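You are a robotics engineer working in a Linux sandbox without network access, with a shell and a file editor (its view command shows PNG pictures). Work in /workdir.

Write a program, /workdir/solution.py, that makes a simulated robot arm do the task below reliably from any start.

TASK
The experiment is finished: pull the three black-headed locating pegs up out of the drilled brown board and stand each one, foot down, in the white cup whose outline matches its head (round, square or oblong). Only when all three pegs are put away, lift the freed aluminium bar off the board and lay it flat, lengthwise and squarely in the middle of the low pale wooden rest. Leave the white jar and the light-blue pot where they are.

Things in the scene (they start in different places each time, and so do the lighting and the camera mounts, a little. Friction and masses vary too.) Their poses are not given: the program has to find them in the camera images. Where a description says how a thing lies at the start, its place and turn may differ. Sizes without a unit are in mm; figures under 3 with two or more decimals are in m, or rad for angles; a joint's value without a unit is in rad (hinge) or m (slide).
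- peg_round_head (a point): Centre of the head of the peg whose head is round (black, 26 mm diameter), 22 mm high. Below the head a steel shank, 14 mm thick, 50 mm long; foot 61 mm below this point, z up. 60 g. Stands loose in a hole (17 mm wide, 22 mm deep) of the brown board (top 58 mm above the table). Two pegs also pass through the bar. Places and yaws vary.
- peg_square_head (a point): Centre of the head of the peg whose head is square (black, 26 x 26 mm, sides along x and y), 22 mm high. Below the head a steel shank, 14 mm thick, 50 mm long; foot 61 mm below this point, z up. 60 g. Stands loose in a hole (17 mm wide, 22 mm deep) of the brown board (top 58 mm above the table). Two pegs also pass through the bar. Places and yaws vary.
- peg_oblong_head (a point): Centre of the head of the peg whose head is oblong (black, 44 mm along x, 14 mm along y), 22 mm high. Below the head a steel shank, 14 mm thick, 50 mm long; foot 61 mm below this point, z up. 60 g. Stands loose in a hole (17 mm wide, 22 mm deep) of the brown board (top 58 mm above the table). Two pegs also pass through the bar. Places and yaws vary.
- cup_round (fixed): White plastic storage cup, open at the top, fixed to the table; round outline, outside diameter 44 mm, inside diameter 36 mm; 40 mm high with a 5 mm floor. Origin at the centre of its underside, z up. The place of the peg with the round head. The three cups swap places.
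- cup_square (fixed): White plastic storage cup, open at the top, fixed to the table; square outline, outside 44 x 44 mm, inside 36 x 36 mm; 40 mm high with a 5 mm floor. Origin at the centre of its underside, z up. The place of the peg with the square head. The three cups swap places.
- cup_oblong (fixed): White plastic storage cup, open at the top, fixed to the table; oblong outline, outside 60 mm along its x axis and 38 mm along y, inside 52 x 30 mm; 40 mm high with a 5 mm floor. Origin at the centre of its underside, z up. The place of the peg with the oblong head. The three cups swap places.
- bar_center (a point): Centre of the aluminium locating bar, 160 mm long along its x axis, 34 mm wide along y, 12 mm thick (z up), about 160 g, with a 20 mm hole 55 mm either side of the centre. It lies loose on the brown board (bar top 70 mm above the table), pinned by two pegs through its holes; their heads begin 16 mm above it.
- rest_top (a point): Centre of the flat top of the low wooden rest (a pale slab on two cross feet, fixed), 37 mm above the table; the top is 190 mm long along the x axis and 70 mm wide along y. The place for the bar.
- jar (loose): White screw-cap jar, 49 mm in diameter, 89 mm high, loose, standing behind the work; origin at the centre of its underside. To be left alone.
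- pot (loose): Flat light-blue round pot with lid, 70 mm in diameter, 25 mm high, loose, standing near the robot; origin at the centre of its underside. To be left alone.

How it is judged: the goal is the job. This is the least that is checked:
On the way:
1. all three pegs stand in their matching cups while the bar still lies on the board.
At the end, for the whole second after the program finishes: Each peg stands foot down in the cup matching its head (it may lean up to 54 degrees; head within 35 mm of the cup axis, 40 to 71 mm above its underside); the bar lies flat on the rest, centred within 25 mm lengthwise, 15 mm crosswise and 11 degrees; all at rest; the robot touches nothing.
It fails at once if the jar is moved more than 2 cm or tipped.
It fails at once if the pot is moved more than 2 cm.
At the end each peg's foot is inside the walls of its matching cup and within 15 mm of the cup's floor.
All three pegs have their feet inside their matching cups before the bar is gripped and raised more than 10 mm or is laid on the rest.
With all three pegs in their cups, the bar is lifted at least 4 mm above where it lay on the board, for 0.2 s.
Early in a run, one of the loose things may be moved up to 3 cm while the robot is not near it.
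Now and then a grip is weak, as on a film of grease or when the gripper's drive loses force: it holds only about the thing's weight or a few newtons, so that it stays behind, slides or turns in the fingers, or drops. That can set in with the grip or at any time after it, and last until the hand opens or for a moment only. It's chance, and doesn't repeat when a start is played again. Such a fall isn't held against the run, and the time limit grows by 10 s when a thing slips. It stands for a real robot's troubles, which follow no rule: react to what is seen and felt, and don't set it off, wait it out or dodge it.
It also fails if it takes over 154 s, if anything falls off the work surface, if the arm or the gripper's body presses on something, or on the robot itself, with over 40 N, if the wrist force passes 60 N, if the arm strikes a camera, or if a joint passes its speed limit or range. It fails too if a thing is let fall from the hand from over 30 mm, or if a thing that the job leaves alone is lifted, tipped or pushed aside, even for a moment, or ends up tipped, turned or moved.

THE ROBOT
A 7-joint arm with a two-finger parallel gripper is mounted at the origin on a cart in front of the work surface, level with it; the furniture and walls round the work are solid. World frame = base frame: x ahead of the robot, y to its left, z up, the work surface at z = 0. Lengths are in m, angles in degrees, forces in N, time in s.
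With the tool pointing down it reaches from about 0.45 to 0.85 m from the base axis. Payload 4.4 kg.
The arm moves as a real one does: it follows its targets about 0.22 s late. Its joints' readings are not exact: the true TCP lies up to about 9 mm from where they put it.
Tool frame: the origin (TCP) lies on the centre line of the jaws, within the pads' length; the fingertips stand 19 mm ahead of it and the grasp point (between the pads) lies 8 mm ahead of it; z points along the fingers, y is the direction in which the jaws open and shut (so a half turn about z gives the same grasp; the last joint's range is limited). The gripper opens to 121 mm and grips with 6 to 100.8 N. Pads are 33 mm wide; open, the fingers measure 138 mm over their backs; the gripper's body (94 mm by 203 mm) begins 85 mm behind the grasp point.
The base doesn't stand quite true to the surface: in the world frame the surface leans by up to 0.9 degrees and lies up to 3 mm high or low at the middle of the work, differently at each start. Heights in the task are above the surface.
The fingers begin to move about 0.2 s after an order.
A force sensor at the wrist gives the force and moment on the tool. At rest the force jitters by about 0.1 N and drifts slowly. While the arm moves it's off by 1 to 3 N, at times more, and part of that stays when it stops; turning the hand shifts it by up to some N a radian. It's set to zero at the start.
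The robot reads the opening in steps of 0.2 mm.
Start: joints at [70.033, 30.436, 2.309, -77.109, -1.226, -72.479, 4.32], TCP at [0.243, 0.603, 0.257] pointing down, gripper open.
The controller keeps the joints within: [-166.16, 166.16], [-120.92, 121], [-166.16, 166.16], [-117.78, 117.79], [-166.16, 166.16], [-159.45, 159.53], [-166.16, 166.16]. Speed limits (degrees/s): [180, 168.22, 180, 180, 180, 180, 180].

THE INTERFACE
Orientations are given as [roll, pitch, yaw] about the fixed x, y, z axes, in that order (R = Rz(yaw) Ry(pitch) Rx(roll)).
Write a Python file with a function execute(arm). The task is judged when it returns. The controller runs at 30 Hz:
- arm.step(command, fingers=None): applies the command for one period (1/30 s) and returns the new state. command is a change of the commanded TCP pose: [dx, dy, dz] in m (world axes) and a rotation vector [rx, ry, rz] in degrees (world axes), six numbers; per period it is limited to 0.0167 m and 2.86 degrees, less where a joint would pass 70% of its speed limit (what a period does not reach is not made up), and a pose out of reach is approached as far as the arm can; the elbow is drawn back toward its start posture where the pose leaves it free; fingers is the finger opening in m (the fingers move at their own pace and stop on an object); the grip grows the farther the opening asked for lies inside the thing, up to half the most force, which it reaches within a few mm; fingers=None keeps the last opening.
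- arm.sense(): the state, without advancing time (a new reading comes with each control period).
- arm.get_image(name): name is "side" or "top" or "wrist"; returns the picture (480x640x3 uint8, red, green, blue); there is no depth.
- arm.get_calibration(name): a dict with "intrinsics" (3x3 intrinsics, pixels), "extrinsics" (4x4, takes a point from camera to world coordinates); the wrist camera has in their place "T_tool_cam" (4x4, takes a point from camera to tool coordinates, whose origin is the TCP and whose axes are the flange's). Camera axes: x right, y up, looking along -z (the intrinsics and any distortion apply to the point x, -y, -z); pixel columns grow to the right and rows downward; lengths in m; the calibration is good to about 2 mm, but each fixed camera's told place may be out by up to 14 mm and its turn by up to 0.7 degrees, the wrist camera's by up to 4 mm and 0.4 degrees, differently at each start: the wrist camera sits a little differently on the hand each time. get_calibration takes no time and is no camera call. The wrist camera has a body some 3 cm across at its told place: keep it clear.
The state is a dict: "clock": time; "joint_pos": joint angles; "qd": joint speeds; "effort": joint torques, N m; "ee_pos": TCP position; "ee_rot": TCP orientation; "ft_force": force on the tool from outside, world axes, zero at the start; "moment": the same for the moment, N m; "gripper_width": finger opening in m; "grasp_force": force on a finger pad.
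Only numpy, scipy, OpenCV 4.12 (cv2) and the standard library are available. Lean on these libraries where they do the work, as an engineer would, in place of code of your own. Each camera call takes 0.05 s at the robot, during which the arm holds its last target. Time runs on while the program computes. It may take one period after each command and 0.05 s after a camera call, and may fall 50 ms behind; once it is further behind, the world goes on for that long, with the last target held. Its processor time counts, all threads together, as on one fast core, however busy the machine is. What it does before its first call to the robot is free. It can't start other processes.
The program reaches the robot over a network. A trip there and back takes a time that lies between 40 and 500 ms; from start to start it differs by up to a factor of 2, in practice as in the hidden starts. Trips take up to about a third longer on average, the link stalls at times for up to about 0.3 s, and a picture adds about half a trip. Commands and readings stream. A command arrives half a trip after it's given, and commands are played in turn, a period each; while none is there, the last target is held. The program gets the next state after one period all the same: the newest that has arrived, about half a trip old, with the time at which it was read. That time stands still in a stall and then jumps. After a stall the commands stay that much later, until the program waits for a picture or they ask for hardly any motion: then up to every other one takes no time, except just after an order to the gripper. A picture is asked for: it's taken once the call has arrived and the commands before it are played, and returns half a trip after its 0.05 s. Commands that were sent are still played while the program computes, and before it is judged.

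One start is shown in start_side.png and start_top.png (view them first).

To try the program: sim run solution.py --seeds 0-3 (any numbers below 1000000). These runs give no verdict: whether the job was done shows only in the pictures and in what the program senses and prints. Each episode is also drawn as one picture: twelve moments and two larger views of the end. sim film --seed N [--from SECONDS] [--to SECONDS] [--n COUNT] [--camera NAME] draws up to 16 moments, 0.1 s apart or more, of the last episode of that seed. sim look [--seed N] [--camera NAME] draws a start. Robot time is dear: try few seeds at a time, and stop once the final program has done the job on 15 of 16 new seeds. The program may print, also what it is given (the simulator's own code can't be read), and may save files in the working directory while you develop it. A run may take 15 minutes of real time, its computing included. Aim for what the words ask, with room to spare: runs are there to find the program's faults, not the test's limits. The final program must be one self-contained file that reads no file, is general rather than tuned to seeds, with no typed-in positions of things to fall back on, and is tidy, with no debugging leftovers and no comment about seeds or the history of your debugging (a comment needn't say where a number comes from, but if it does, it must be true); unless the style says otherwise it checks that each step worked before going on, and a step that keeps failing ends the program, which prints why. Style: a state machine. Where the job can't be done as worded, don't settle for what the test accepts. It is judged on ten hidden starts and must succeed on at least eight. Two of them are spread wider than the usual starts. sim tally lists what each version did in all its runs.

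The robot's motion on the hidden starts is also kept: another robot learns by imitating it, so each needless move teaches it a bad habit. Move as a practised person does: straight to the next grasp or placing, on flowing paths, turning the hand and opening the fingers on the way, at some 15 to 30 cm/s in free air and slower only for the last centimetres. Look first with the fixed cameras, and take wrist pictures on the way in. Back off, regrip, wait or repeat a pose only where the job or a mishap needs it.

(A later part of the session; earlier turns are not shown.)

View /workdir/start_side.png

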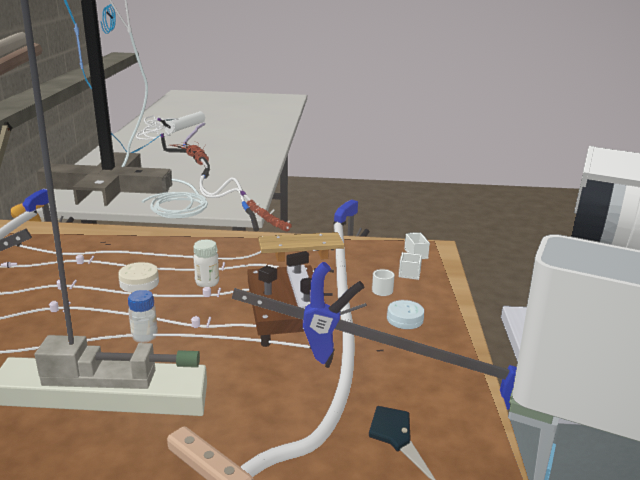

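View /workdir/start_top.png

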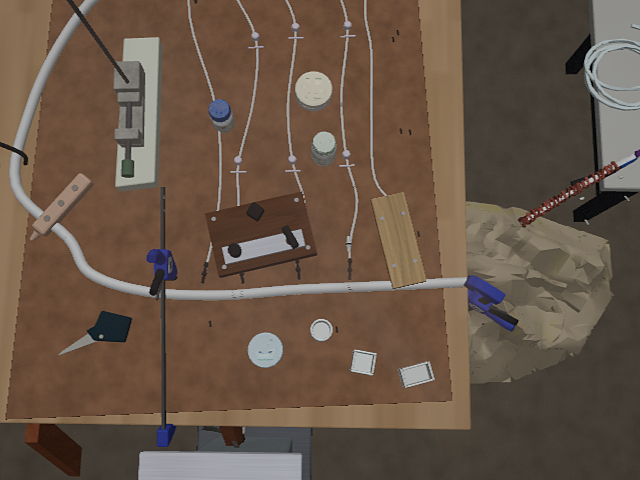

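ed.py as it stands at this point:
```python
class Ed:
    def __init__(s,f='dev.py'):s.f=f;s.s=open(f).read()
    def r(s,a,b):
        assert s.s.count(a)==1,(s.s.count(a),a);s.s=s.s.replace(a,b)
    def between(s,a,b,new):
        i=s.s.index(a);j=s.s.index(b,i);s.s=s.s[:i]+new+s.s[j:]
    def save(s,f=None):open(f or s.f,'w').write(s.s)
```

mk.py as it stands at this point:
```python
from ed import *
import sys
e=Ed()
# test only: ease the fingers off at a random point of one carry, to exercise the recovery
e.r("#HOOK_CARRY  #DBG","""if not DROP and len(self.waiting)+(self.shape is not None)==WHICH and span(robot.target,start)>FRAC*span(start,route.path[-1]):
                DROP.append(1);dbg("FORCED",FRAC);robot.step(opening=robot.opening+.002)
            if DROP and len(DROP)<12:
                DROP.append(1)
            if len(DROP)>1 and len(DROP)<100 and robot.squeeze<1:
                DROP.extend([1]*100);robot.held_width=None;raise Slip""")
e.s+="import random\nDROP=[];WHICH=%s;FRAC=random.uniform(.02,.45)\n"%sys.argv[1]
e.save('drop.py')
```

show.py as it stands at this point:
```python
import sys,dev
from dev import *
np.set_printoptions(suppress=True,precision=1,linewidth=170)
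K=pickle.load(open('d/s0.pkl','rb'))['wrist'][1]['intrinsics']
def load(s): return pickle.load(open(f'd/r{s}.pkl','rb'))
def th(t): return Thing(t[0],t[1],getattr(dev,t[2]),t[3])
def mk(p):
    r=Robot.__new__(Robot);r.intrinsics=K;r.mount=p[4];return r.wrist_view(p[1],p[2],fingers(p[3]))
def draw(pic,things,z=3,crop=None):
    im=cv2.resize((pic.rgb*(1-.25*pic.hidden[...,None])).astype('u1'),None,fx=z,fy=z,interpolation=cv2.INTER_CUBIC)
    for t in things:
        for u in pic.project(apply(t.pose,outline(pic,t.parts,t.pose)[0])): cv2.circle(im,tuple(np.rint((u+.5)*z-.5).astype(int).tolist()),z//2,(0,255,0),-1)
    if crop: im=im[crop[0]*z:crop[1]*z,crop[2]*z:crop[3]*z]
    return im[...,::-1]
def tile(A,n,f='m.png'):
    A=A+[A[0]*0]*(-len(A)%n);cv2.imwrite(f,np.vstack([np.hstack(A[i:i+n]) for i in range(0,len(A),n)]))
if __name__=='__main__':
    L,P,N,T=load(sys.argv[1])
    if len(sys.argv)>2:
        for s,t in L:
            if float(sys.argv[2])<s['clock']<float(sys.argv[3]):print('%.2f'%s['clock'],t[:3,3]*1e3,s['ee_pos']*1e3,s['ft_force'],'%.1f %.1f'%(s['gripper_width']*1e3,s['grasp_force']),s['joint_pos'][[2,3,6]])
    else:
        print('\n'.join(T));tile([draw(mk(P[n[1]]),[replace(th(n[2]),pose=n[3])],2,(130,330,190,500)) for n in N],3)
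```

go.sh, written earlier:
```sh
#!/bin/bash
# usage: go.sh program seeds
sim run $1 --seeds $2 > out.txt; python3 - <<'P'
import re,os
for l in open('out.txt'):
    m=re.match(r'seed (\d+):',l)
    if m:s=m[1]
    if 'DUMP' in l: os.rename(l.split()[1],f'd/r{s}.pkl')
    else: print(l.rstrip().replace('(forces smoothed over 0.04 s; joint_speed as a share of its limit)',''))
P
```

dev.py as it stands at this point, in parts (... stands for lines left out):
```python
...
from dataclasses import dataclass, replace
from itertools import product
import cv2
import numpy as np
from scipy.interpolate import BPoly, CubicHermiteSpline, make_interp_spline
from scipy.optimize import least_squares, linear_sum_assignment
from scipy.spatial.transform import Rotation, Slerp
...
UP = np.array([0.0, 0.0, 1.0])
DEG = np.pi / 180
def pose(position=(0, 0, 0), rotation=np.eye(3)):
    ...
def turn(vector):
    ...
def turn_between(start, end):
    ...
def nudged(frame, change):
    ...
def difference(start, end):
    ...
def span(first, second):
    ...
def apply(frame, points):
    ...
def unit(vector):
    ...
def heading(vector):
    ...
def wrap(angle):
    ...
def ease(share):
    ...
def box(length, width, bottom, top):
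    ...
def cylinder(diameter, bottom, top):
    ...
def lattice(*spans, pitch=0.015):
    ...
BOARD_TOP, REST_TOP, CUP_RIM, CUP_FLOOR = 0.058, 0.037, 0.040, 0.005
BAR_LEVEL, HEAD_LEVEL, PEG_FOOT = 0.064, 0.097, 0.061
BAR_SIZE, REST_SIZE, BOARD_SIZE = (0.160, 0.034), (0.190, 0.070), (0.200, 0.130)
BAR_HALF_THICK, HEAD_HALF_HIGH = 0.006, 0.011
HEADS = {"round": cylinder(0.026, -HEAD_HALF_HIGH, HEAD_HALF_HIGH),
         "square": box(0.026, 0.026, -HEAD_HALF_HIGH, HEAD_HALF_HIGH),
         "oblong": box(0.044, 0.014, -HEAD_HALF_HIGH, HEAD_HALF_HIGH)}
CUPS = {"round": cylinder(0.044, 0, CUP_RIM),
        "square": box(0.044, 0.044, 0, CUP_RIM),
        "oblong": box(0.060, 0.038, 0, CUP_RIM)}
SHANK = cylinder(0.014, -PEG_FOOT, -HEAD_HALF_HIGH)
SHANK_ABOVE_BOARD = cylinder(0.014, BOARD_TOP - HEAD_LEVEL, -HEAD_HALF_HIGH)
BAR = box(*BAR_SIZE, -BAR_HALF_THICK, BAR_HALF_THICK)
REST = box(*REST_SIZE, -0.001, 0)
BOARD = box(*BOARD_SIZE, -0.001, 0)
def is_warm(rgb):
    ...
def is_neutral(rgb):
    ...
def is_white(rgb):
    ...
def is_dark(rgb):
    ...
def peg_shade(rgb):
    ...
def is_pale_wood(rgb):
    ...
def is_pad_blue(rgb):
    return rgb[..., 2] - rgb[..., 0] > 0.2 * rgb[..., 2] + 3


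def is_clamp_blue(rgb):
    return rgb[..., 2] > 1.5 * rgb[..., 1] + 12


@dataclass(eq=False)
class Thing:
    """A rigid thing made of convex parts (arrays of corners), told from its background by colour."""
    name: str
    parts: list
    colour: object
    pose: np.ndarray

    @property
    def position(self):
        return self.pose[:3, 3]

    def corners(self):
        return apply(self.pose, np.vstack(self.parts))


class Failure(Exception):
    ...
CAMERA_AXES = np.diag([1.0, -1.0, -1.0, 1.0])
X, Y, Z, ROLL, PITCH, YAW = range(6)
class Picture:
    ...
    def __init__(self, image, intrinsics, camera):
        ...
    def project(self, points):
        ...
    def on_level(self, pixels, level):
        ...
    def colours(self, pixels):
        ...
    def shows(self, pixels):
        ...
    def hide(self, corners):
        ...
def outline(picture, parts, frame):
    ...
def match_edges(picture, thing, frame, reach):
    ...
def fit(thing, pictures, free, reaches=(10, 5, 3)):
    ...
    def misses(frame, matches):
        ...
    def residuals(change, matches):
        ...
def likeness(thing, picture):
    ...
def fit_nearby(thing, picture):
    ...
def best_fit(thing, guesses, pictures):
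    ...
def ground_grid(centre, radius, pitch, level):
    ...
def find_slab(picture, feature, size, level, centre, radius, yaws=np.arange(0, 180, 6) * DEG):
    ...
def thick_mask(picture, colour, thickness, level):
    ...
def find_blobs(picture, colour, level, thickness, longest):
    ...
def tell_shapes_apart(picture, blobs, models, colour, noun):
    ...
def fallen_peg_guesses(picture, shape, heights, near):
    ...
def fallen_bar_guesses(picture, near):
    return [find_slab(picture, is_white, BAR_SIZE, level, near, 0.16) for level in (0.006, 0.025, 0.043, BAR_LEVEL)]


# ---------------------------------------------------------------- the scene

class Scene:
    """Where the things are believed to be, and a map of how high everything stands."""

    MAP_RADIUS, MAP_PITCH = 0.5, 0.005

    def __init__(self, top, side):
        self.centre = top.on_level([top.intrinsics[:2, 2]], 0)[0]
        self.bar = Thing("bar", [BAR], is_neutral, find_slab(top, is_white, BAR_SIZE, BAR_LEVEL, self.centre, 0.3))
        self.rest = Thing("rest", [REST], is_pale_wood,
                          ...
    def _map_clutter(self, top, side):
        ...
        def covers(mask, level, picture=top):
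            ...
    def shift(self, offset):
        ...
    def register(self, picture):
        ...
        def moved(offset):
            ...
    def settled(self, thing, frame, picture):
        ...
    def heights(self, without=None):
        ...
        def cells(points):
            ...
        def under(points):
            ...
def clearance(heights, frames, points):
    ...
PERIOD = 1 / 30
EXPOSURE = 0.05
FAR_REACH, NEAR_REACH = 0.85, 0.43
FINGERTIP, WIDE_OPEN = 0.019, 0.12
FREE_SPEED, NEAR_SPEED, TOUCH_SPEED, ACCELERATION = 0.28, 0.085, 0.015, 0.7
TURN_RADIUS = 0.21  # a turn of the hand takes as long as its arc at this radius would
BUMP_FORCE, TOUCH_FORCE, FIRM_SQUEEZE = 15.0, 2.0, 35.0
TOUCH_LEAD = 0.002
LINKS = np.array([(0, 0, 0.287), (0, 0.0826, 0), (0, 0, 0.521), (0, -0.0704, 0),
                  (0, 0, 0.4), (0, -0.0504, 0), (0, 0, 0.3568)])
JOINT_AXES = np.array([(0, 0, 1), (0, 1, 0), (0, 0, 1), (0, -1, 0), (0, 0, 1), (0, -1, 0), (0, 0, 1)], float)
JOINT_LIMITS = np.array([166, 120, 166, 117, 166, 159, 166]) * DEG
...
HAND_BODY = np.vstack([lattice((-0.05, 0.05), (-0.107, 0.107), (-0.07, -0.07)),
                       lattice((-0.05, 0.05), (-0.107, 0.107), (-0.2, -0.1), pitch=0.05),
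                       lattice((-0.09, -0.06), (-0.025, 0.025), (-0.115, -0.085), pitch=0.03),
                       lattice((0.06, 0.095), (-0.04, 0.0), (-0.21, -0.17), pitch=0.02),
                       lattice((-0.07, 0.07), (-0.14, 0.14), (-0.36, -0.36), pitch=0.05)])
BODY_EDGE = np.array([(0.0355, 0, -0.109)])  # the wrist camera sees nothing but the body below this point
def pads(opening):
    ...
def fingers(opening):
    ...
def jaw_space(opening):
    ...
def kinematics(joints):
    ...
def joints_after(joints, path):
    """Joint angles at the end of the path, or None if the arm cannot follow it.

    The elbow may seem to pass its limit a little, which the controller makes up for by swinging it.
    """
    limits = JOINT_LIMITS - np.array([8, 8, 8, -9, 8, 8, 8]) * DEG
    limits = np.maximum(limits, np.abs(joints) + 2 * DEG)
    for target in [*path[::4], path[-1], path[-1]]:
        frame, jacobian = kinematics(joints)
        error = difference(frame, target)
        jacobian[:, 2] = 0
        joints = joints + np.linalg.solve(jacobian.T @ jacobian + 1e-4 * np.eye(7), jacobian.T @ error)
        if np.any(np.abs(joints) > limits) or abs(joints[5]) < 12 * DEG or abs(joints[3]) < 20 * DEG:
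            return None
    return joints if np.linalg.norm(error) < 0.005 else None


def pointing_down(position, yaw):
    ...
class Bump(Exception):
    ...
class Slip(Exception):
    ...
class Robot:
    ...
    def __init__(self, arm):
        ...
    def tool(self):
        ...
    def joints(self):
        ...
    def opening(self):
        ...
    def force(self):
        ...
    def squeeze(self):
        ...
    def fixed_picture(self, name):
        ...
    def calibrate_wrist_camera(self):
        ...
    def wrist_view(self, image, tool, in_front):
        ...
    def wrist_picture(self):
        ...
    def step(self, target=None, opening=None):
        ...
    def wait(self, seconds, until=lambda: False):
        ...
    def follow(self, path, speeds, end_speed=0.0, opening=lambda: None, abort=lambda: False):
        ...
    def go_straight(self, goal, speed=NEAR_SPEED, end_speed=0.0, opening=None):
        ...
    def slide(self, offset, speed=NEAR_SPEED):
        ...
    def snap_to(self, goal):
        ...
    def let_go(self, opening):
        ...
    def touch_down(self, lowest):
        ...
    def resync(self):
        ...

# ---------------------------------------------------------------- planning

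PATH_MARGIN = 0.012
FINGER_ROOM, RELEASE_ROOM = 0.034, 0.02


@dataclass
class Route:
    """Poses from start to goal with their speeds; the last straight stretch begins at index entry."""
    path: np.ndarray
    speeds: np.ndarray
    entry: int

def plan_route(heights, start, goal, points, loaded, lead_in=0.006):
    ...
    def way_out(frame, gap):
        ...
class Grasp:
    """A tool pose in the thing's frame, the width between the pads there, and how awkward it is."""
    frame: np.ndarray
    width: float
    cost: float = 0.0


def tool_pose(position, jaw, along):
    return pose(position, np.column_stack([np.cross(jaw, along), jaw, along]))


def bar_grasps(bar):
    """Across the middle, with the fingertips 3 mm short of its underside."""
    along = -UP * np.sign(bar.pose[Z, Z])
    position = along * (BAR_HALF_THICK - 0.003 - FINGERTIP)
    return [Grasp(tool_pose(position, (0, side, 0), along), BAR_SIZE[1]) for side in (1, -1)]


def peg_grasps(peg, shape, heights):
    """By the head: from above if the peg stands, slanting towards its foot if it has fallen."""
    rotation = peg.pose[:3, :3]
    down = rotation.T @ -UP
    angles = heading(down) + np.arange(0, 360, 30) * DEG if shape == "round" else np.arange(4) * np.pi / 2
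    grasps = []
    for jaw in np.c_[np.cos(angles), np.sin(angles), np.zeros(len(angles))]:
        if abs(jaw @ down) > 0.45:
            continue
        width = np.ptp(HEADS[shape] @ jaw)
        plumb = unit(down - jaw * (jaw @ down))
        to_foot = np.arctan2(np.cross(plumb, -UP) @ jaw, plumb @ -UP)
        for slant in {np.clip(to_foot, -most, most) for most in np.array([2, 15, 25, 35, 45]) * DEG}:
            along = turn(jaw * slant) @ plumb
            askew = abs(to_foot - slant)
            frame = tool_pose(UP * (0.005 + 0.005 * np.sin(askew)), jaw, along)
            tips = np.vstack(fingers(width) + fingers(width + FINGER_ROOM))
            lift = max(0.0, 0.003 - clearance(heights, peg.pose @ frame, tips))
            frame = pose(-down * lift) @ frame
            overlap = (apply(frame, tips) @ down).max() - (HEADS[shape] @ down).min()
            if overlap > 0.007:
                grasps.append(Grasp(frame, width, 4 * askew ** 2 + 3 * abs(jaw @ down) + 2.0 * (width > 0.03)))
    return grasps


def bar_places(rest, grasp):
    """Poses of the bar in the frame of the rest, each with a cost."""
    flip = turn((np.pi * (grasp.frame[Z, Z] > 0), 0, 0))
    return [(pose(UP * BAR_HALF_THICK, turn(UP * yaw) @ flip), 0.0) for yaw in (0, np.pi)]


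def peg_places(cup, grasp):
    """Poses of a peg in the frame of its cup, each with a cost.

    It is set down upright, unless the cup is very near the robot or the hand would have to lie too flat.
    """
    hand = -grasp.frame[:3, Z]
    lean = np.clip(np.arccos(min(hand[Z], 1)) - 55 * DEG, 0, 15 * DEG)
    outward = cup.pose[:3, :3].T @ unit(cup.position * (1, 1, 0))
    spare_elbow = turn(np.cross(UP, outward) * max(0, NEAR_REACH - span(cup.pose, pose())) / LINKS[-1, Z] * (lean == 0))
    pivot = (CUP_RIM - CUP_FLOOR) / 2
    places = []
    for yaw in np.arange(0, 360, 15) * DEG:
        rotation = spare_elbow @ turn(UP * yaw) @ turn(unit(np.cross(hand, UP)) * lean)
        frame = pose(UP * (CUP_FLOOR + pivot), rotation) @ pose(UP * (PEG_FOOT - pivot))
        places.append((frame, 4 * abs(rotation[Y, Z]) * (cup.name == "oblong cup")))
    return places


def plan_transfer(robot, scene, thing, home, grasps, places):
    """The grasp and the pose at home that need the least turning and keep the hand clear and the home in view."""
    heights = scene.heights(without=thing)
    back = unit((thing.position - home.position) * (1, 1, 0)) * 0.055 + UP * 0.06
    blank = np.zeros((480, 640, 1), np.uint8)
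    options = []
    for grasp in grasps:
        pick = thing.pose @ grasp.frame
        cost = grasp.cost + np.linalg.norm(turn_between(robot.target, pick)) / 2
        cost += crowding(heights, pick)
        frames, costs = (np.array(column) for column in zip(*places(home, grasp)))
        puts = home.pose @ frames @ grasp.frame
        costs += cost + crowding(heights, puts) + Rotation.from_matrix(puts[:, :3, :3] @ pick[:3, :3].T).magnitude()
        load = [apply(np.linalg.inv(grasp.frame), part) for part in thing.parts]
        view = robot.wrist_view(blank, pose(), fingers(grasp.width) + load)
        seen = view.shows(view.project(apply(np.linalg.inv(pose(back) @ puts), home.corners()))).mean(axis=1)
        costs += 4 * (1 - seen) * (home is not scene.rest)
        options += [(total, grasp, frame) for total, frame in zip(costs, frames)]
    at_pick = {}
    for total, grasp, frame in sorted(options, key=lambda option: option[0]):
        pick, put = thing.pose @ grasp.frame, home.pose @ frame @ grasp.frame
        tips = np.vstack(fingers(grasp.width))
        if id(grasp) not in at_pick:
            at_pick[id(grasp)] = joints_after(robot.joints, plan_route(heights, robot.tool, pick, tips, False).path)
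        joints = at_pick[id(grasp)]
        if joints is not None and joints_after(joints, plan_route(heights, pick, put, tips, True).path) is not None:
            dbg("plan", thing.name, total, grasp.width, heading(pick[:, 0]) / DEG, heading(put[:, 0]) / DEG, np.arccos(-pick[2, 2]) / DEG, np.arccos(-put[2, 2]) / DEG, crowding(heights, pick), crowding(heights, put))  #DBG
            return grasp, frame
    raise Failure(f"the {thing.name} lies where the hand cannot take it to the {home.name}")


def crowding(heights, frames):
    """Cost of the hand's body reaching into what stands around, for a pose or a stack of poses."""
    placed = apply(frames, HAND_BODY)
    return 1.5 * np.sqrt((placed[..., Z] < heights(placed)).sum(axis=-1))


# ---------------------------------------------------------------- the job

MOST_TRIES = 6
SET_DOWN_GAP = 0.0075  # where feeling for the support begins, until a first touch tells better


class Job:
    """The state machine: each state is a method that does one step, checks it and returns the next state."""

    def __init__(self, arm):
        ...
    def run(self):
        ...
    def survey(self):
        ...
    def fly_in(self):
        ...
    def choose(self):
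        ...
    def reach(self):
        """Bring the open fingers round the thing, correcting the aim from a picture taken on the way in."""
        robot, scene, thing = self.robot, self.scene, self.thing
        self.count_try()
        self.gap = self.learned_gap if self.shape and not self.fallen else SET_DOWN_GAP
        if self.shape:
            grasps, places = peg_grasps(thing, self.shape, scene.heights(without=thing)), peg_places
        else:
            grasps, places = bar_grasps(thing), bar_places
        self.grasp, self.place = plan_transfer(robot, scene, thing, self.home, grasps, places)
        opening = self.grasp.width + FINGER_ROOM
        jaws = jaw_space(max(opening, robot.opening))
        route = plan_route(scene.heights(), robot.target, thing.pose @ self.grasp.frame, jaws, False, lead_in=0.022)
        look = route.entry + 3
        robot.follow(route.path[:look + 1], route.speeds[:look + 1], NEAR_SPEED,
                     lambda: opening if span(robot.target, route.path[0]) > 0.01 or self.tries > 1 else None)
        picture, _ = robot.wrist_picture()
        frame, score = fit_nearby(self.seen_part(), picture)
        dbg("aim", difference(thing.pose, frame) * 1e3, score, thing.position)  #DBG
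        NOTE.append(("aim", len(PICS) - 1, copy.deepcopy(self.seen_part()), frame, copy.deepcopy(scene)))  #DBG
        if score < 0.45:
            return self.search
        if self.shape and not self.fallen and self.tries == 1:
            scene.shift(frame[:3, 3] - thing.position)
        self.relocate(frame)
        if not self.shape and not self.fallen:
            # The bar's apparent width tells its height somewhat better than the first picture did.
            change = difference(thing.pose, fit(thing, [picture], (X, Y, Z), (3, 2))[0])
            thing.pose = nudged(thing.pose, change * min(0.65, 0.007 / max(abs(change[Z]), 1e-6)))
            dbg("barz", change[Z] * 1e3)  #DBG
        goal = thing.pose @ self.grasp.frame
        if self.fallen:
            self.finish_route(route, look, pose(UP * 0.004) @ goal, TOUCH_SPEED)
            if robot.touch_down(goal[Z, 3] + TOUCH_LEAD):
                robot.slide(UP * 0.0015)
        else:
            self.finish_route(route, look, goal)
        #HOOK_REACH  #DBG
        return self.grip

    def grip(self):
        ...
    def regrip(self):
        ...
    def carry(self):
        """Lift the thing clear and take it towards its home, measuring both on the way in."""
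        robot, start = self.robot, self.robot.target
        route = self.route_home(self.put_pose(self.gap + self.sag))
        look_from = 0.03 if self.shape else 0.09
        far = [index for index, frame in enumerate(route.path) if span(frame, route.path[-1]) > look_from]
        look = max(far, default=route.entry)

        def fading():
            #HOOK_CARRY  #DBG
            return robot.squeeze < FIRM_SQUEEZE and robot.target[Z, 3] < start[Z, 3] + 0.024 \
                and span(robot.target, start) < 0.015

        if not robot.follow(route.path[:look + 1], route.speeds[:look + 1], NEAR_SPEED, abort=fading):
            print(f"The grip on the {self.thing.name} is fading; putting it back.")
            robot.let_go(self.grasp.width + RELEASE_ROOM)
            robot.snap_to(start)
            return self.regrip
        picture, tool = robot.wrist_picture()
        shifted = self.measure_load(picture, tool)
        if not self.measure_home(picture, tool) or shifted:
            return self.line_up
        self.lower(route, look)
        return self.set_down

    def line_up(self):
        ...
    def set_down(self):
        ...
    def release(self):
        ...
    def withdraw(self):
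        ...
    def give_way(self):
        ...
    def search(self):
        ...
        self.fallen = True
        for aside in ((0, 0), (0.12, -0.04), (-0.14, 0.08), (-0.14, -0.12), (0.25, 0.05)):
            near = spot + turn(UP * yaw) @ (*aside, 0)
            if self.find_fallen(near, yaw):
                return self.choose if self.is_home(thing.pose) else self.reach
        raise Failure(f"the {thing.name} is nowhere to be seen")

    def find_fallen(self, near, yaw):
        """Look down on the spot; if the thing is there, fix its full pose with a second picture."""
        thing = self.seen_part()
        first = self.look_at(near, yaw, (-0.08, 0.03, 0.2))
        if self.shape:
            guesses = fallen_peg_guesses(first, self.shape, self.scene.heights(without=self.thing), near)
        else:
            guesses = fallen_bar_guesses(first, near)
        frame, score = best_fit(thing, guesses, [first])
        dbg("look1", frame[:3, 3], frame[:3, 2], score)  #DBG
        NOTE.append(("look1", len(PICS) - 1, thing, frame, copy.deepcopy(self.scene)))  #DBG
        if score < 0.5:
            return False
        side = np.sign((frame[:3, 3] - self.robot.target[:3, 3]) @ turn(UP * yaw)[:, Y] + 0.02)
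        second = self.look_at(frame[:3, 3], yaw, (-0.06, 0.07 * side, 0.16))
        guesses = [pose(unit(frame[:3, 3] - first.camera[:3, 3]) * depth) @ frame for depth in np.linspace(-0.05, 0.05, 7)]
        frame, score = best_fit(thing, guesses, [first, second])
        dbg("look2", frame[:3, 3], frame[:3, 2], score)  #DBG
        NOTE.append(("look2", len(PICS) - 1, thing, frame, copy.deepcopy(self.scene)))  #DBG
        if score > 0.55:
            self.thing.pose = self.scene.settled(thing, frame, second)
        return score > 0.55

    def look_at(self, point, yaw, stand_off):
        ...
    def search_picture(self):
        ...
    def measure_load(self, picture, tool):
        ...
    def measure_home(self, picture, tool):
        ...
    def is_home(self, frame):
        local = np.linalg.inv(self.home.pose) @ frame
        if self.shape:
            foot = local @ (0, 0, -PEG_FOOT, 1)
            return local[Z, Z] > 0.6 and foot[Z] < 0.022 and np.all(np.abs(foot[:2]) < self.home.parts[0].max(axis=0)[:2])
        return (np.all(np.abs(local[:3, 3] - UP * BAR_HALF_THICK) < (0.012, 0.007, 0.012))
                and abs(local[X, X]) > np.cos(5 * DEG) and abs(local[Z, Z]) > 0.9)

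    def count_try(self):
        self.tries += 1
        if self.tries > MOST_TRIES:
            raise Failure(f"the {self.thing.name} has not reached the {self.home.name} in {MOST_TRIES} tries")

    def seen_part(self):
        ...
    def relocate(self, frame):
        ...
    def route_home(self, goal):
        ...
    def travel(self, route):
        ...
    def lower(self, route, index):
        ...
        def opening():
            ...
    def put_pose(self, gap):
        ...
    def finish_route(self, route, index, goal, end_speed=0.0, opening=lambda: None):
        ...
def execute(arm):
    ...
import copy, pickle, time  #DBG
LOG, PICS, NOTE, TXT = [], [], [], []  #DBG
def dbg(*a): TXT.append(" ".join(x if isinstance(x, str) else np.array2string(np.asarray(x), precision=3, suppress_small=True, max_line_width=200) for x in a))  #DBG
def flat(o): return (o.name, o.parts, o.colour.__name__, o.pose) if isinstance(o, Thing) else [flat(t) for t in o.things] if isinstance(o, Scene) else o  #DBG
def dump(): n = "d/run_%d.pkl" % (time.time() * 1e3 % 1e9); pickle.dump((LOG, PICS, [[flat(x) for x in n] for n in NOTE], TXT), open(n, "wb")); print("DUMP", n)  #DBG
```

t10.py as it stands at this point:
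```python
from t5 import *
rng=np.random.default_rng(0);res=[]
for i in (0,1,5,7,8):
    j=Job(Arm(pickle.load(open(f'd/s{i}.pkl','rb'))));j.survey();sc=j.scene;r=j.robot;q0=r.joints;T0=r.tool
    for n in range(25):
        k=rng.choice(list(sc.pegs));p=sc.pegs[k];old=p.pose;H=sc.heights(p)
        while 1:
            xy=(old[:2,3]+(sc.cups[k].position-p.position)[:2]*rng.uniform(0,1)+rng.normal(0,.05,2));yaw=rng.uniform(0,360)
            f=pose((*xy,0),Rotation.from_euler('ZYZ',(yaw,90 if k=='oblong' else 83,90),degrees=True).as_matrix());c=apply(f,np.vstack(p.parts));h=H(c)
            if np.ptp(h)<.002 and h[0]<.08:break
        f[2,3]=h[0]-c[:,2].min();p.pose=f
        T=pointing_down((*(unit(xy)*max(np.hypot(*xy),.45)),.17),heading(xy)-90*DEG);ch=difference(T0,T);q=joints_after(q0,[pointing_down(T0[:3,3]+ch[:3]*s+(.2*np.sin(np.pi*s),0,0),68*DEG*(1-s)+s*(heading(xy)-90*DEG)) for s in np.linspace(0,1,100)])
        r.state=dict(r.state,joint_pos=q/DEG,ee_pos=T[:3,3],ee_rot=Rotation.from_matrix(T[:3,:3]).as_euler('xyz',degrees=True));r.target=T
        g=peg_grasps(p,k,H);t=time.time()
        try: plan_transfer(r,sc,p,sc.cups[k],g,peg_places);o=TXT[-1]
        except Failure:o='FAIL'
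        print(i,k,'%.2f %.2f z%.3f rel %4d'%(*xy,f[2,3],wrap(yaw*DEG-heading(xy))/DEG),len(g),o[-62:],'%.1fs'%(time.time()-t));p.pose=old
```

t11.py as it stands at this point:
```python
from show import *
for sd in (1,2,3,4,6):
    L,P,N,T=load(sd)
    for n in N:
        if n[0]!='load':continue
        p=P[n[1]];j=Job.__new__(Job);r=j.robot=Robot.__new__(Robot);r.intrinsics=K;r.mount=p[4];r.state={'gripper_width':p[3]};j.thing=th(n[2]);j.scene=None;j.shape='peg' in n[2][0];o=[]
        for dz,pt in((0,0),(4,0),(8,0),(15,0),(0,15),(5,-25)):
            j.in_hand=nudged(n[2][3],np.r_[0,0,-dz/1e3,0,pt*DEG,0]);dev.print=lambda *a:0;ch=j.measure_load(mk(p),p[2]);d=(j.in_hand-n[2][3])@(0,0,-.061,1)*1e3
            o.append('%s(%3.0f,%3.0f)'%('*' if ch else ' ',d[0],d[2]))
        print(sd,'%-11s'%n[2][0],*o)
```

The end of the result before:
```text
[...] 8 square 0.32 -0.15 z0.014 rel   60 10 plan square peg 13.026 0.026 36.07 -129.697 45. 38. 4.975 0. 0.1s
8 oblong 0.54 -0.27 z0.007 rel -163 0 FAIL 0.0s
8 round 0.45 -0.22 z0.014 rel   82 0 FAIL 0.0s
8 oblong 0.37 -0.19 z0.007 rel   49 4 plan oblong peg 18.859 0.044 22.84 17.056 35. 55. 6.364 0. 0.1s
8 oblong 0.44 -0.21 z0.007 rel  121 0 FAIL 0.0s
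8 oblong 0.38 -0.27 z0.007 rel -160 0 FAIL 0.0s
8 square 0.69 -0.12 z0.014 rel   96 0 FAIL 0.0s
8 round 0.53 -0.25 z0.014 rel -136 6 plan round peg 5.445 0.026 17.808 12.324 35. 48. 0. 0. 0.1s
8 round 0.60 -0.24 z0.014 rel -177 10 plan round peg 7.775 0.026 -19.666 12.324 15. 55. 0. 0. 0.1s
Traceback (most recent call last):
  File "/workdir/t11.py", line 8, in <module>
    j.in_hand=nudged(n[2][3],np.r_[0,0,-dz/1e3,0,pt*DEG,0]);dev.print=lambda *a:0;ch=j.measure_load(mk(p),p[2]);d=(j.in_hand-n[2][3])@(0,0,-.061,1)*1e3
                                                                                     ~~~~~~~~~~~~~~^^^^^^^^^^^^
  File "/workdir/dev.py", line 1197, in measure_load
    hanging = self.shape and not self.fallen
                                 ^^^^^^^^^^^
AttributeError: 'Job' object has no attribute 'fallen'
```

```bash
cd /workdir; python3 - <<'E'
from ed import *
e=Ed()
e.r("MAP_RADIUS, MAP_PITCH = 0.5, 0.005","MAP_RADIUS, MAP_PITCH = 0.48, 0.003")
e.between("@dataclass\nclass Grasp","def tool_pose",'''@dataclass(eq=False)
class Grasp:
    """A tool pose in the thing's frame, the thing's width there, the opening to come with, and how awkward it is."""
    frame: np.ndarray
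    width: float
    opening: float
    cost: float = 0.0


''')
e.r("along), BAR_SIZE[1]) for side in (1, -1)]","along), BAR_SIZE[1], BAR_SIZE[1] + FINGER_ROOM) for side in (1, -1)]")
e.between("def peg_grasps","def bar_places",'''def peg_grasps(peg, shape, heights):
    """A standing peg is taken by the head from above; a fallen one also aslant, or by the shank."""
    down = peg.pose[:3, :3].T @ -UP
    standing = down[Z] < -0.95
    sides, all_round = np.arange(4) * np.pi / 2, heading(down) + np.arange(12) * np.pi / 6
    head_angles = all_round if shape == "round" else sides
    holds = [(HEADS[shape], head_angles, 0.005, 0.0)]  # part, jaw directions, place along the peg, cost
    if not standing:
        holds = [(HEADS[shape], head_angles, 0.01, 0.0), (HEADS[shape], head_angles, 0.003, 0.5),
                 (HEADS[shape], head_angles, -0.012, 1.0), (SHANK, all_round, -0.034, 1.5), (SHANK, all_round, -0.052, 3.0)]
    grasps = []
    for part, angles, station, cost in holds:
        for jaw in np.c_[np.cos(angles), np.sin(angles), np.zeros(len(angles))]:
            if abs(jaw @ down) > 0.45:
                continue
            width = np.ptp(part @ jaw)
            plumb = unit(down - jaw * (jaw @ down))
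            to_foot = np.arctan2(np.cross(plumb, -UP) @ jaw, plumb @ -UP)
            for slant in {np.clip(to_foot, -most * DEG, most * DEG) for most in ((1, 15, 25, 35, 45) if station > 0 else (1,))}:
                frame = tool_pose(UP * station, jaw, turn(jaw * slant) @ plumb)
                for room in (FINGER_ROOM, RELEASE_ROOM, 0.011):
                    tips = np.vstack(fingers(width + 0.002) + fingers(width + room))
                    lifted = pose(-down * max(0.0, 0.0025 - clearance(heights, peg.pose @ frame, tips))) @ frame
                    past_middle = (apply(lifted, tips) @ down).max() - min(station, 0) * down[Z]
                    if past_middle > (0.002 if part is SHANK or shape == "round" else (part @ down).min() + 0.008):
                        awkward = cost + abs(slant) + 3 * abs(jaw @ down) + 2 * (width > 0.03) + 60 * (FINGER_ROOM - room)
                        grasps.append(Grasp(lifted, width, width + room, awkward))
                        break
    return grasps


''')
e.r("def bar_places(rest, grasp):","def bar_places(bar, rest, grasp):")
e.r("def peg_places(cup, grasp):","def peg_places(peg, cup, grasp):")
e.r('''    hand = -grasp.frame[:3, Z]
    lean = np.clip(np.arccos(min(hand[Z], 1)) - 55''','''    hand = -grasp.frame[:3, Z]
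    tilt = np.arccos(min(hand[Z], 1))
    if apply(grasp.frame, np.vstack(fingers(grasp.width)))[:, Z].min() < CUP_RIM - CUP_FLOOR - PEG_FOOT + 0.006:
        return []
    lean = np.clip(tilt - 55''')
e.r('''(frame, 4 * abs(rotation[Y, Z]) * (cup.name == "oblong cup")))
    return places
''','''(frame, 4 * tilt ** 2 + 8 * np.sign(lean) * abs(rotation[Y, Z]) * (peg.name == "oblong peg")))
    return places


def lying_places(peg, rest, grasp):
    """Poses of a fallen peg laid on the rest, where there is room to take it by the head, each with a cost."""
    up = unit(-grasp.frame[:3, Z] * (1, 1, 0))
    flat = np.array([UP, np.cross(up, UP), up])
    lowest = (np.vstack([*peg.parts, apply(grasp.frame, np.vstack(fingers(grasp.width)))]) @ up).min()
    return [(pose(rotation=turn(UP * yaw)) @ pose((0.02, 0, -lowest), flat),
             1 + unit(rest.position) @ rest.pose[:3, :3] @ turn(UP * yaw)[:, X])
            for yaw in np.array([0, 30, 150, 180, 210, 330]) * DEG]
''')
e.between("def plan_transfer","    heights = scene",'''def plan_transfer(robot, scene, thing, home, grasps, places, most_crowding=np.inf):
    """The grasp and the pose at home that need the least turning and keep the hand clear and the home in view.

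    None if the arm can make none of them.
    """
''')
e.r('''        cost += crowding(heights, pick)
        frames, costs = (np.array(column) for column in zip(*places(home, grasp)))
''','''        cramped, choices = crowding(heights, pick), places(thing, home, grasp)
        if cramped > most_crowding or not choices:
            continue
        frames, costs = (np.array(column) for column in zip(*choices))
''')
e.r("costs += cost + crowding(heights, puts) + Rotation.from_matrix(puts[:, :3, :3] @ pick[:3, :3].T).magnitude()","costs += cost + cramped + crowding(heights, puts)\n        costs += Rotation.from_matrix(puts[:, :3, :3] @ pick[:3, :3].T).magnitude()")
e.s=e.s.replace("id(grasp)","grasp")
e.r('''    raise Failure(f"the {thing.name} lies where the hand cannot take it to the {home.name}")\n''','    return None\n')
e.between("        if self.shape:\n            grasps, places","        jaws = jaw_space(max",'''        self.plan()
        opening = self.grasp.opening
''')
e.r("jaw_space(max(opening, robot.opening))","jaw_space(opening if self.fallen else max(opening, robot.opening))")
e.r('''    def find_fallen(''','''    def plan(self):
        """Choose the grasp and the placing. A peg lying too awkwardly to go straight to its cup goes to the rest first."""
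        robot, scene, thing = self.robot, self.scene, self.thing
        if self.shape:
            grasps = peg_grasps(thing, self.shape, scene.heights(without=thing))
            ways = [(scene.cups[self.shape], peg_places, 1.6 if self.fallen else np.inf)]
            if thing.pose[Z, Z] < 0.9:
                ways.append((scene.rest, lying_places, 4.0))
        else:
            grasps, ways = bar_grasps(thing), [(scene.rest, bar_places, np.inf)]
        for self.home, places, most_crowding in ways:
            transfer = plan_transfer(robot, scene, thing, self.home, grasps, places, most_crowding)
            if transfer:
                self.grasp, self.place = transfer
                return
        raise Failure(f"the {thing.name} lies where the hand cannot get at it")

    def find_fallen(''')
e.r('''        local = np.linalg.inv(self.home.pose) @ frame
''','''        """Whether the thing, at this pose, is finally put away."""
        home = self.scene.cups[self.shape] if self.shape else self.scene.rest
        local = np.linalg.inv(home.pose) @ frame
''')
e.r("self.home.parts[0].max","home.parts[0].max")
e.r("has not reached the {self.home.name} in {MOST_TRIES} tries","is still not put away after {MOST_TRIES} tries")
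e.r("MOST_TRIES = 6","MOST_TRIES = 8")
e.r("look_from = 0.03 if self.shape else 0.09","look_from = 0.09 if self.home is self.scene.rest else 0.03")
e.save()
s=open('t10.py').read()
s=s.replace("plan_transfer(r,sc,p,sc.cups[k],g,peg_places);o=TXT[-1]","j.thing=p;j.shape=k;j.fallen=True;j.plan();o=TXT[-1]+' '+j.home.name[-4:]")
open('t10.py','w').write(s)
s=open('t11.py').read()
s=s.replace("j.scene=None;","j.scene=None;j.fallen=sd==6 and 'obl' in n[2][0];")
open('t11.py','w').write(s)
E
python3 t11.py; python3 t10.py > o10; grep -c cup$ o10; grep -c rest$ o10; grep FAIL o10; grep -c " cup " o10; grep -c " rest " o10; wc -l dev.py; grep -E "^ *def " dev.py | sort | uniq -d
```

```text
1 oblong peg   (  0,  0)  (  0, -4) *(  0,  1) *(  0,  1)  ( 16, -2) *(-26, -3)
1 round peg    (  0,  0)  (  0, -4)  (  0, -8) *(  0, -3)  ( 16, -2)  (-26,-11)
1 square peg   (  0,  0)  (  0, -4) *(  0,  0) *( -0,  0)  ( 16, -2)  (-26,-11)
1 bar          (  0,  0)  (  0, -4)  (  0, -8)  (  0,-15) *(  2, -3) *(  2, -3)
2 oblong peg   (  0,  0)  (  0, -4) *(  0,  0) *(  0, -0)  ( 16, -2)  (-26,-11)
2 round peg    (  0,  0)  (  0, -4)  (  0, -8)  (  0,-15)  ( 16, -2)  (-26,-11)
2 square peg   (  0,  0)  (  0, -4)  (  0, -8) *(  0, -5)  ( 16, -2)  (-26,-11)
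2 bar          (  0,  0)  (  0, -4)  (  0, -8)  (  0,-15) *( -1, -1) *( -1, -1)
3 round peg    (  0,  0)  (  0, -4)  (  0, -8) *(  0, -5)  ( 16, -2)  (-26,-11)
3 oblong peg   (  0,  0)  (  0, -4) *( -0,  0) *( -0,  0)  ( 16, -2)  (-26,-11)
3 square peg   (  0,  0)  (  0, -4) *(  0, -0) *( -0, -0)  ( 16, -2) *(-26, -1)
3 bar          (  0,  0)  (  0, -4)  (  0, -8)  (  0,-15) *(  2, -1) *( -8, -8)
4 square peg   (  0,  0)  (  0, -4) *(  0,  0) *( -0,  0)  ( 16, -2) *(-26, -3)
4 round peg    (  0,  0)  (  0, -4) *(  0,  0) *( -0,  1)  ( 16, -2)  (-26,-11)
4 oblong peg   (  0,  0)  (  0, -4) *(  0,  0) *( -0,  0)  ( 16, -2)  (-26,-11)
4 bar          (  0,  0)  (  0, -4)  (  0, -8)  (  0,-15) *(  2,  0) *(  2,  0)
6 oblong peg   (  0,  0)  (  0, -4) *(  0, -0) *(  0, -0)  ( 15,  6)  (-20,-22)
6 square peg   (  0,  0)  (  0, -4) *(  0, -1) *(  0, -1)  ( 16, -2) *(-26, -3)
6 round peg    (  0,  0)  (  0, -4)  (  0, -8) *(  0, -7)  ( 16, -2)  (-26,-11)
6 bar          (  0,  0)  (  0, -4)  (  0, -8)  (  0,-15) *( -3,  2)  (-26,-11)
0
0
0 square 0.51 -0.06 z0.014 rel   37 0 FAIL 0.0s
0 oblong 0.44 -0.23 z0.007 rel  -69 0 FAIL 0.0s
0 square 0.40 -0.08 z0.014 rel   64 6 FAIL 0.1s
0 oblong 0.40 -0.43 z0.007 rel   -2 0 FAIL 0.0s
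0 square 0.54 -0.22 z0.014 rel   88 0 FAIL 0.0s
0 square 0.41 -0.11 z0.014 rel    8 4 FAIL 0.0s
0 oblong 0.57 -0.25 z0.007 rel  161 0 FAIL 0.0s
0 round 0.35 -0.35 z0.014 rel -100 0 FAIL 0.0s
1 oblong 0.61 -0.19 z0.007 rel -119 0 FAIL 0.0s
1 round 0.44 -0.36 z0.014 rel  145 0 FAIL 0.0s
1 square 0.50 -0.21 z0.014 rel  113 0 FAIL 0.0s
1 round 0.49 -0.11 z0.014 rel   40 0 FAIL 0.0s
1 square 0.43 -0.16 z0.014 rel  175 0 FAIL 0.0s
1 square 0.44 -0.24 z0.014 rel   68 2 FAIL 0.1s
1 oblong 0.41 -0.08 z0.007 rel   16 0 FAIL 0.0s
1 oblong 0.32 -0.10 z0.007 rel   27 6 FAIL 0.0s
1 square 0.67 0.06 z0.014 rel -158 24 FAIL 0.1s
1 oblong 0.51 -0.18 z0.007 rel    9 0 FAIL 0.0s
5 round 0.36 -0.18 z0.014 rel   97 22 FAIL 0.3s
5 oblong 0.51 -0.05 z0.007 rel   85 0 FAIL 0.0s
5 square 0.39 -0.16 z0.014 rel   61 26 FAIL 0.1s
5 round 0.45 -0.25 z0.014 rel  179 0 FAIL 0.0s
5 square 0.36 -0.14 z0.014 rel   84 14 FAIL 0.1s
5 round 0.51 -0.12 z0.014 rel  117 0 FAIL 0.0s
7 round 0.27 -0.22 z0.014 rel  134 26 FAIL 0.3s
7 oblong 0.33 -0.24 z0.007 rel   24 4 FAIL 0.0s
7 oblong 0.40 -0.44 z0.007 rel   15 4 FAIL 0.0s
8 square 0.37 -0.29 z0.014 rel -135 0 FAIL 0.0s
8 square 0.32 -0.24 z0.014 rel   48 2 FAIL 0.0s
8 round 0.45 -0.20 z0.014 rel  171 0 FAIL 0.0s
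8 round 0.44 -0.13 z0.014 rel  108 0 FAIL 0.0s
8 square 0.32 -0.23 z0.014 rel -110 4 FAIL 0.0s
8 square 0.28 -0.17 z0.014 rel  146 26 FAIL 0.3s
8 square 0.36 -0.25 z0.014 rel  -31 4 FAIL 0.0s
8 square 0.34 -0.17 z0.014 rel   94 26 FAIL 0.3s
8 oblong 0.36 -0.17 z0.007 rel   61 6 FAIL 0.1s
8 oblong 0.37 -0.19 z0.007 rel   49 22 FAIL 0.1s
8 oblong 0.44 -0.21 z0.007 rel  121 0 FAIL 0.0s
56
31
1339 dev.py
    def __init__(self, arm):
```

```bash
cd /workdir; python3 - <<'E'
from ed import *
e=Ed()
e.r('''            for slant in {np.clip(to_foot, -most * DEG, most * DEG) for most in ((1, 15, 25, 35, 45) if station > 0 else (1,))}:
''','''            limits = (45,) if standing else (-20, 0, 15, 25, 35, 45) if station > 0 else (-20, 0, 20)
            for slant in {np.sign(to_foot) * min(abs(to_foot), limit * DEG) for limit in limits}:
''')
e.r("heading(down) + np.arange(12) * np.pi / 6","heading(down) + np.arange(0, 360, 30 if standing else 15) * DEG")
e.r("if abs(jaw @ down) > 0.45:","if abs(jaw @ down) > 0.4:")
e.r('''    if apply(grasp.frame, np.vstack(fingers(grasp.width)))[:, Z].min() < CUP_RIM - CUP_FLOOR - PEG_FOOT + 0.006:
''','''    lowest_tip = apply(grasp.frame, np.vstack(fingers(grasp.width)))[:, Z].min() + PEG_FOOT + CUP_FLOOR
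    if tilt > 85 * DEG or lowest_tip < CUP_RIM + 0.006:
''')
e.r("points, True, 0.01)","points, True, 0.016)")
e.save()
E
python3 t10.py > o10; grep FAIL o10 | awk '{print $8}' | sort -n | uniq -c; grep -c " cup " o10; grep -c " rest " o10; awk '{print $NF}' o10 | sort | tail -1
python3 mk.py "random.choice([3,2,1])";  ./go.sh drop.py 7-10;  for i in 7 8 9 10; do echo == $i; python3 show.py $i | grep -v -E "^(pic|sync|==|inhand|close|pads|home|bar )" | grep -A24 -B2 FORCED; done
```

```text
     15 0
      1 2
      1 12
      1 60
59
48
0.6s
seed 7: ran (50.08 s, 1.02 s of it while the program computed)
  peaks : {'wrist_N': 25.98, 'joint_speed': 0.67}
  printed:
    The grip on the round peg is fading; putting it back.
    The round peg slipped out of the fingers.
    The round peg has shifted in the fingers.
    Done: the pegs stand in their cups and the bar lies on the rest.
seed 8: ran (70.1 s, 11.26 s of it while the program computed)
  peaks : {'wrist_N': 34.87, 'joint_speed': 0.46}
  printed:
    The oblong peg slipped out of the fingers.
    No firm hold on the oblong peg.
    Stopped: the oblong peg is nowhere to be seen.
seed 9: ran (37.72 s, 3.52 s of it while the program computed)
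  peaks : {'wrist_N': 10.76, 'joint_speed': 0.28}
  printed:
    The round peg slipped out of the fingers.
    Stopped: the round peg is nowhere to be seen.
seed 10: ran (44.05 s, 4.72 s of it while the program computed)
  peaks : {'wrist_N': 20.45, 'joint_speed': 0.25}
  printed:
    The oblong peg slipped out of the fingers.
    Stopped: the oblong peg is nowhere to be seen.
seed 7 drawn, picture: /workdir/pics/film_28_7.png
seed 8 drawn, picture: /workdir/pics/film_28_8.png
seed 9 drawn, picture: /workdir/pics/film_28_9.png
seed 10 drawn, picture: /workdir/pics/film_28_10.png
4 run
== 7
regrip [   1.463   -0.346    0.       0.       0.    1012.793] 0.784
grip True 25.116 50.622 [-0.064 -0.143 -0.429]
FORCED 0.43
still there 0.
look1 [ 0.371 -0.263  0.011] [-0.768 -0.607  0.204] 0.954
look2 [ 0.373 -0.262  0.023] [-0.787 -0.614  0.055] 0.789
plan round peg 6.61 0.026 37.939 -17.4 35. 51.822 0. 0.
aim [  1.076   1.9     0.     -0.     -0.    -17.554] 0.558 [ 0.373 -0.262  0.023]
grip True 24.57 49.61 [1.154 2.017 2.852]
load 0.386 0.617 [  -1.162    1.206    9.31    -0.    -318.246   -0.   ]
load 0.133 0.295 [ 0.     0.    -4.124  0.     0.     0.   ]
touch round cup True 7.5 3.77 [-0.766 -0.263  1.735] 18.902
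left [  -6.037    2.352    0.      -0.       0.    -896.919] 0.365
plan oblong peg 1.429 0.014 -166.701 -173.074 0. 0. 0. 0.
aim [ 2.276 -1.781  0.     0.     0.    17.362] 0.794 [ 0.623 -0.073  0.097]
grip True 13.832 43.384 [-1.547  0.911 -0.093]
load 0.568 0.567 [ 0.    0.   -0.01  0.    0.    0.  ]
touch oblong cup True 7.5 0.391 [-0.648  1.003 10.468] 15.672
left [-0.299 -0.738  0.     0.     0.    37.684] 0.712
plan square peg 0.75 0.026 -95.811 -100.114 0. 0. 0. 0.
aim [ -1.685  -0.69    0.      0.      0.    -33.948] 0.818 [ 0.569 -0.01   0.097]
grip True 25.844 45.626 [-1.198 -0.601  0.431]
load 0.866 0.871 [0.    0.    0.358 0.    0.    0.   ]
touch square cup True 2. 5.421 [-3.169 -0.139 25.084] 14.095
left [-0.14   0.262  0.     0.    -0.    -0.218] 0.779
plan bar 1.5 0.034 -99.365 -13.824 0. 0. 0. 0.
aim [-2.287  0.865  0.     0.     0.     0.998] 0.962 [ 0.56  -0.065  0.064]
== 8
aim [ -0.105  -2.457   0.      0.      0.    -20.271] 0.702 [ 0.533 -0.011  0.094]
grip True 43.68 50.377 [0.249 1.677 2.417]
FORCED 0.191
still there 0.
look1 [ 0.492 -0.119 -0.005] [-0.076  0.17   0.982] 0.71
look2 [ 0.495 -0.113  0.022] [0.023 0.1   0.995] 0.58
plan oblong peg 0.143 0.014 -65.449 -72.905 0.01 0. 0. 0.
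aim [ 12.248 -12.428   0.     -0.     -0.      3.82 ] 0.516 [ 0.492 -0.118  0.058]
grip False 8.918 0. [-0.017  1.308  0.207]
regrip [ 5.768 -4.737  0.     0.     0.    -8.379] 0.431
still there 0.543
look1 [ 0.377 -0.358  0.003] [0.283 0.918 0.279] 0.723
look2 [ 0.385 -0.348  0.019] [0.215 0.904 0.369] 0.296
look1 [ 0.496 -0.112  0.003] [-0.259 -0.439  0.86 ] 0.923
look2 [ 0.497 -0.115  0.008] [-0.312 -0.237  0.92 ] 0.496
look1 [ 0.795  0.207 -0.014] [-0.234 -0.041  0.971] 0.442
look1 [ 0.34  -0.233  0.066] [-0.302  0.927  0.224] 0.842
look2 [ 0.321 -0.26   0.023] [-0.09   0.996  0.01 ] 0.438
look1 [ 0.447 -0.558  0.008] [0.175 0.058 0.983] 0.848
look2 [ 0.442 -0.557 -0.023] [0.314 0.322 0.893] 0.594
plan oblong peg 2.039 0.014 -122.766 -162.905 15.813 11.235 0. 0.
aim [  8.827  -4.634   0.      0.     -0.    -23.868] 0.39 [ 0.435 -0.564  0.055]
still there 0.576
look1 [ 0.399 -0.364  0.061] [-0.149 -0.424  0.893] 0.698
look2 [ 0.392 -0.33   0.007] [-0.016 -0.416  0.909] 0.455
look1 [ 0.42  -0.585 -0.003] [-0.31  -0.506  0.805] 0.926
look2 [ 0.421 -0.583 -0.022] [-0.318 -0.533  0.784] 0.511
== 9
aim [  1.517  -0.147   0.      0.      0.    -10.552] 0.883 [ 0.564 -0.059  0.087]
grip True 24.752 50.547 [-1.125 -0.021  1.494]
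FORCED 0.065
still there 0.
look1 [ 0.731 -0.178  0.032] [-0.486  0.072  0.871] 0.568
look2 [ 0.735 -0.182  0.019] [-0.511  0.057  0.858] 0.334
look1 [ 0.348 -0.288  0.103] [0.477 0.462 0.748] 0.579
look2 [ 0.313 -0.302  0.054] [0.48  0.523 0.704] 0.395
look1 [ 0.473  0.122 -0.005] [-0.941 -0.083  0.329] 0.562
look2 [ 0.467  0.124 -0.02 ] [-0.886 -0.099  0.453] 0.349
look1 [0.518 0.108 0.015] [-0.445 -0.039  0.895] 0.535
look2 [ 0.516  0.114 -0.015] [-0.574 -0.016  0.819] 0.373
look1 [ 0.738 -0.2    0.012] [-0.336 -0.054  0.94 ] 0.465
== 10
aim [-0.543  1.012  0.     0.     0.    10.608] 0.849 [ 0.645 -0.124  0.096]
grip True 13.832 50.393 [ 0.821 -0.049  0.101]
FORCED 0.069
still there 0.479
look1 [ 0.582 -0.236  0.015] [0.12  0.465 0.877] 0.481
look1 [ 0.752 -0.177 -0.025] [-0.375  0.046  0.926] 0.479
look1 [0.509 0.144 0.011] [-0.677 -0.286  0.678] 0.803
look2 [0.58  0.114 0.106] [-0.381 -0.122  0.916] 0.297
look1 [0.587 0.13  0.079] [-0.08  -0.381  0.921] 0.806
look2 [0.586 0.13  0.079] [-0.138 -0.383  0.914] 0.325
look1 [ 0.823 -0.512  0.027] [ 0.334 -0.126  0.934] 0.345
```

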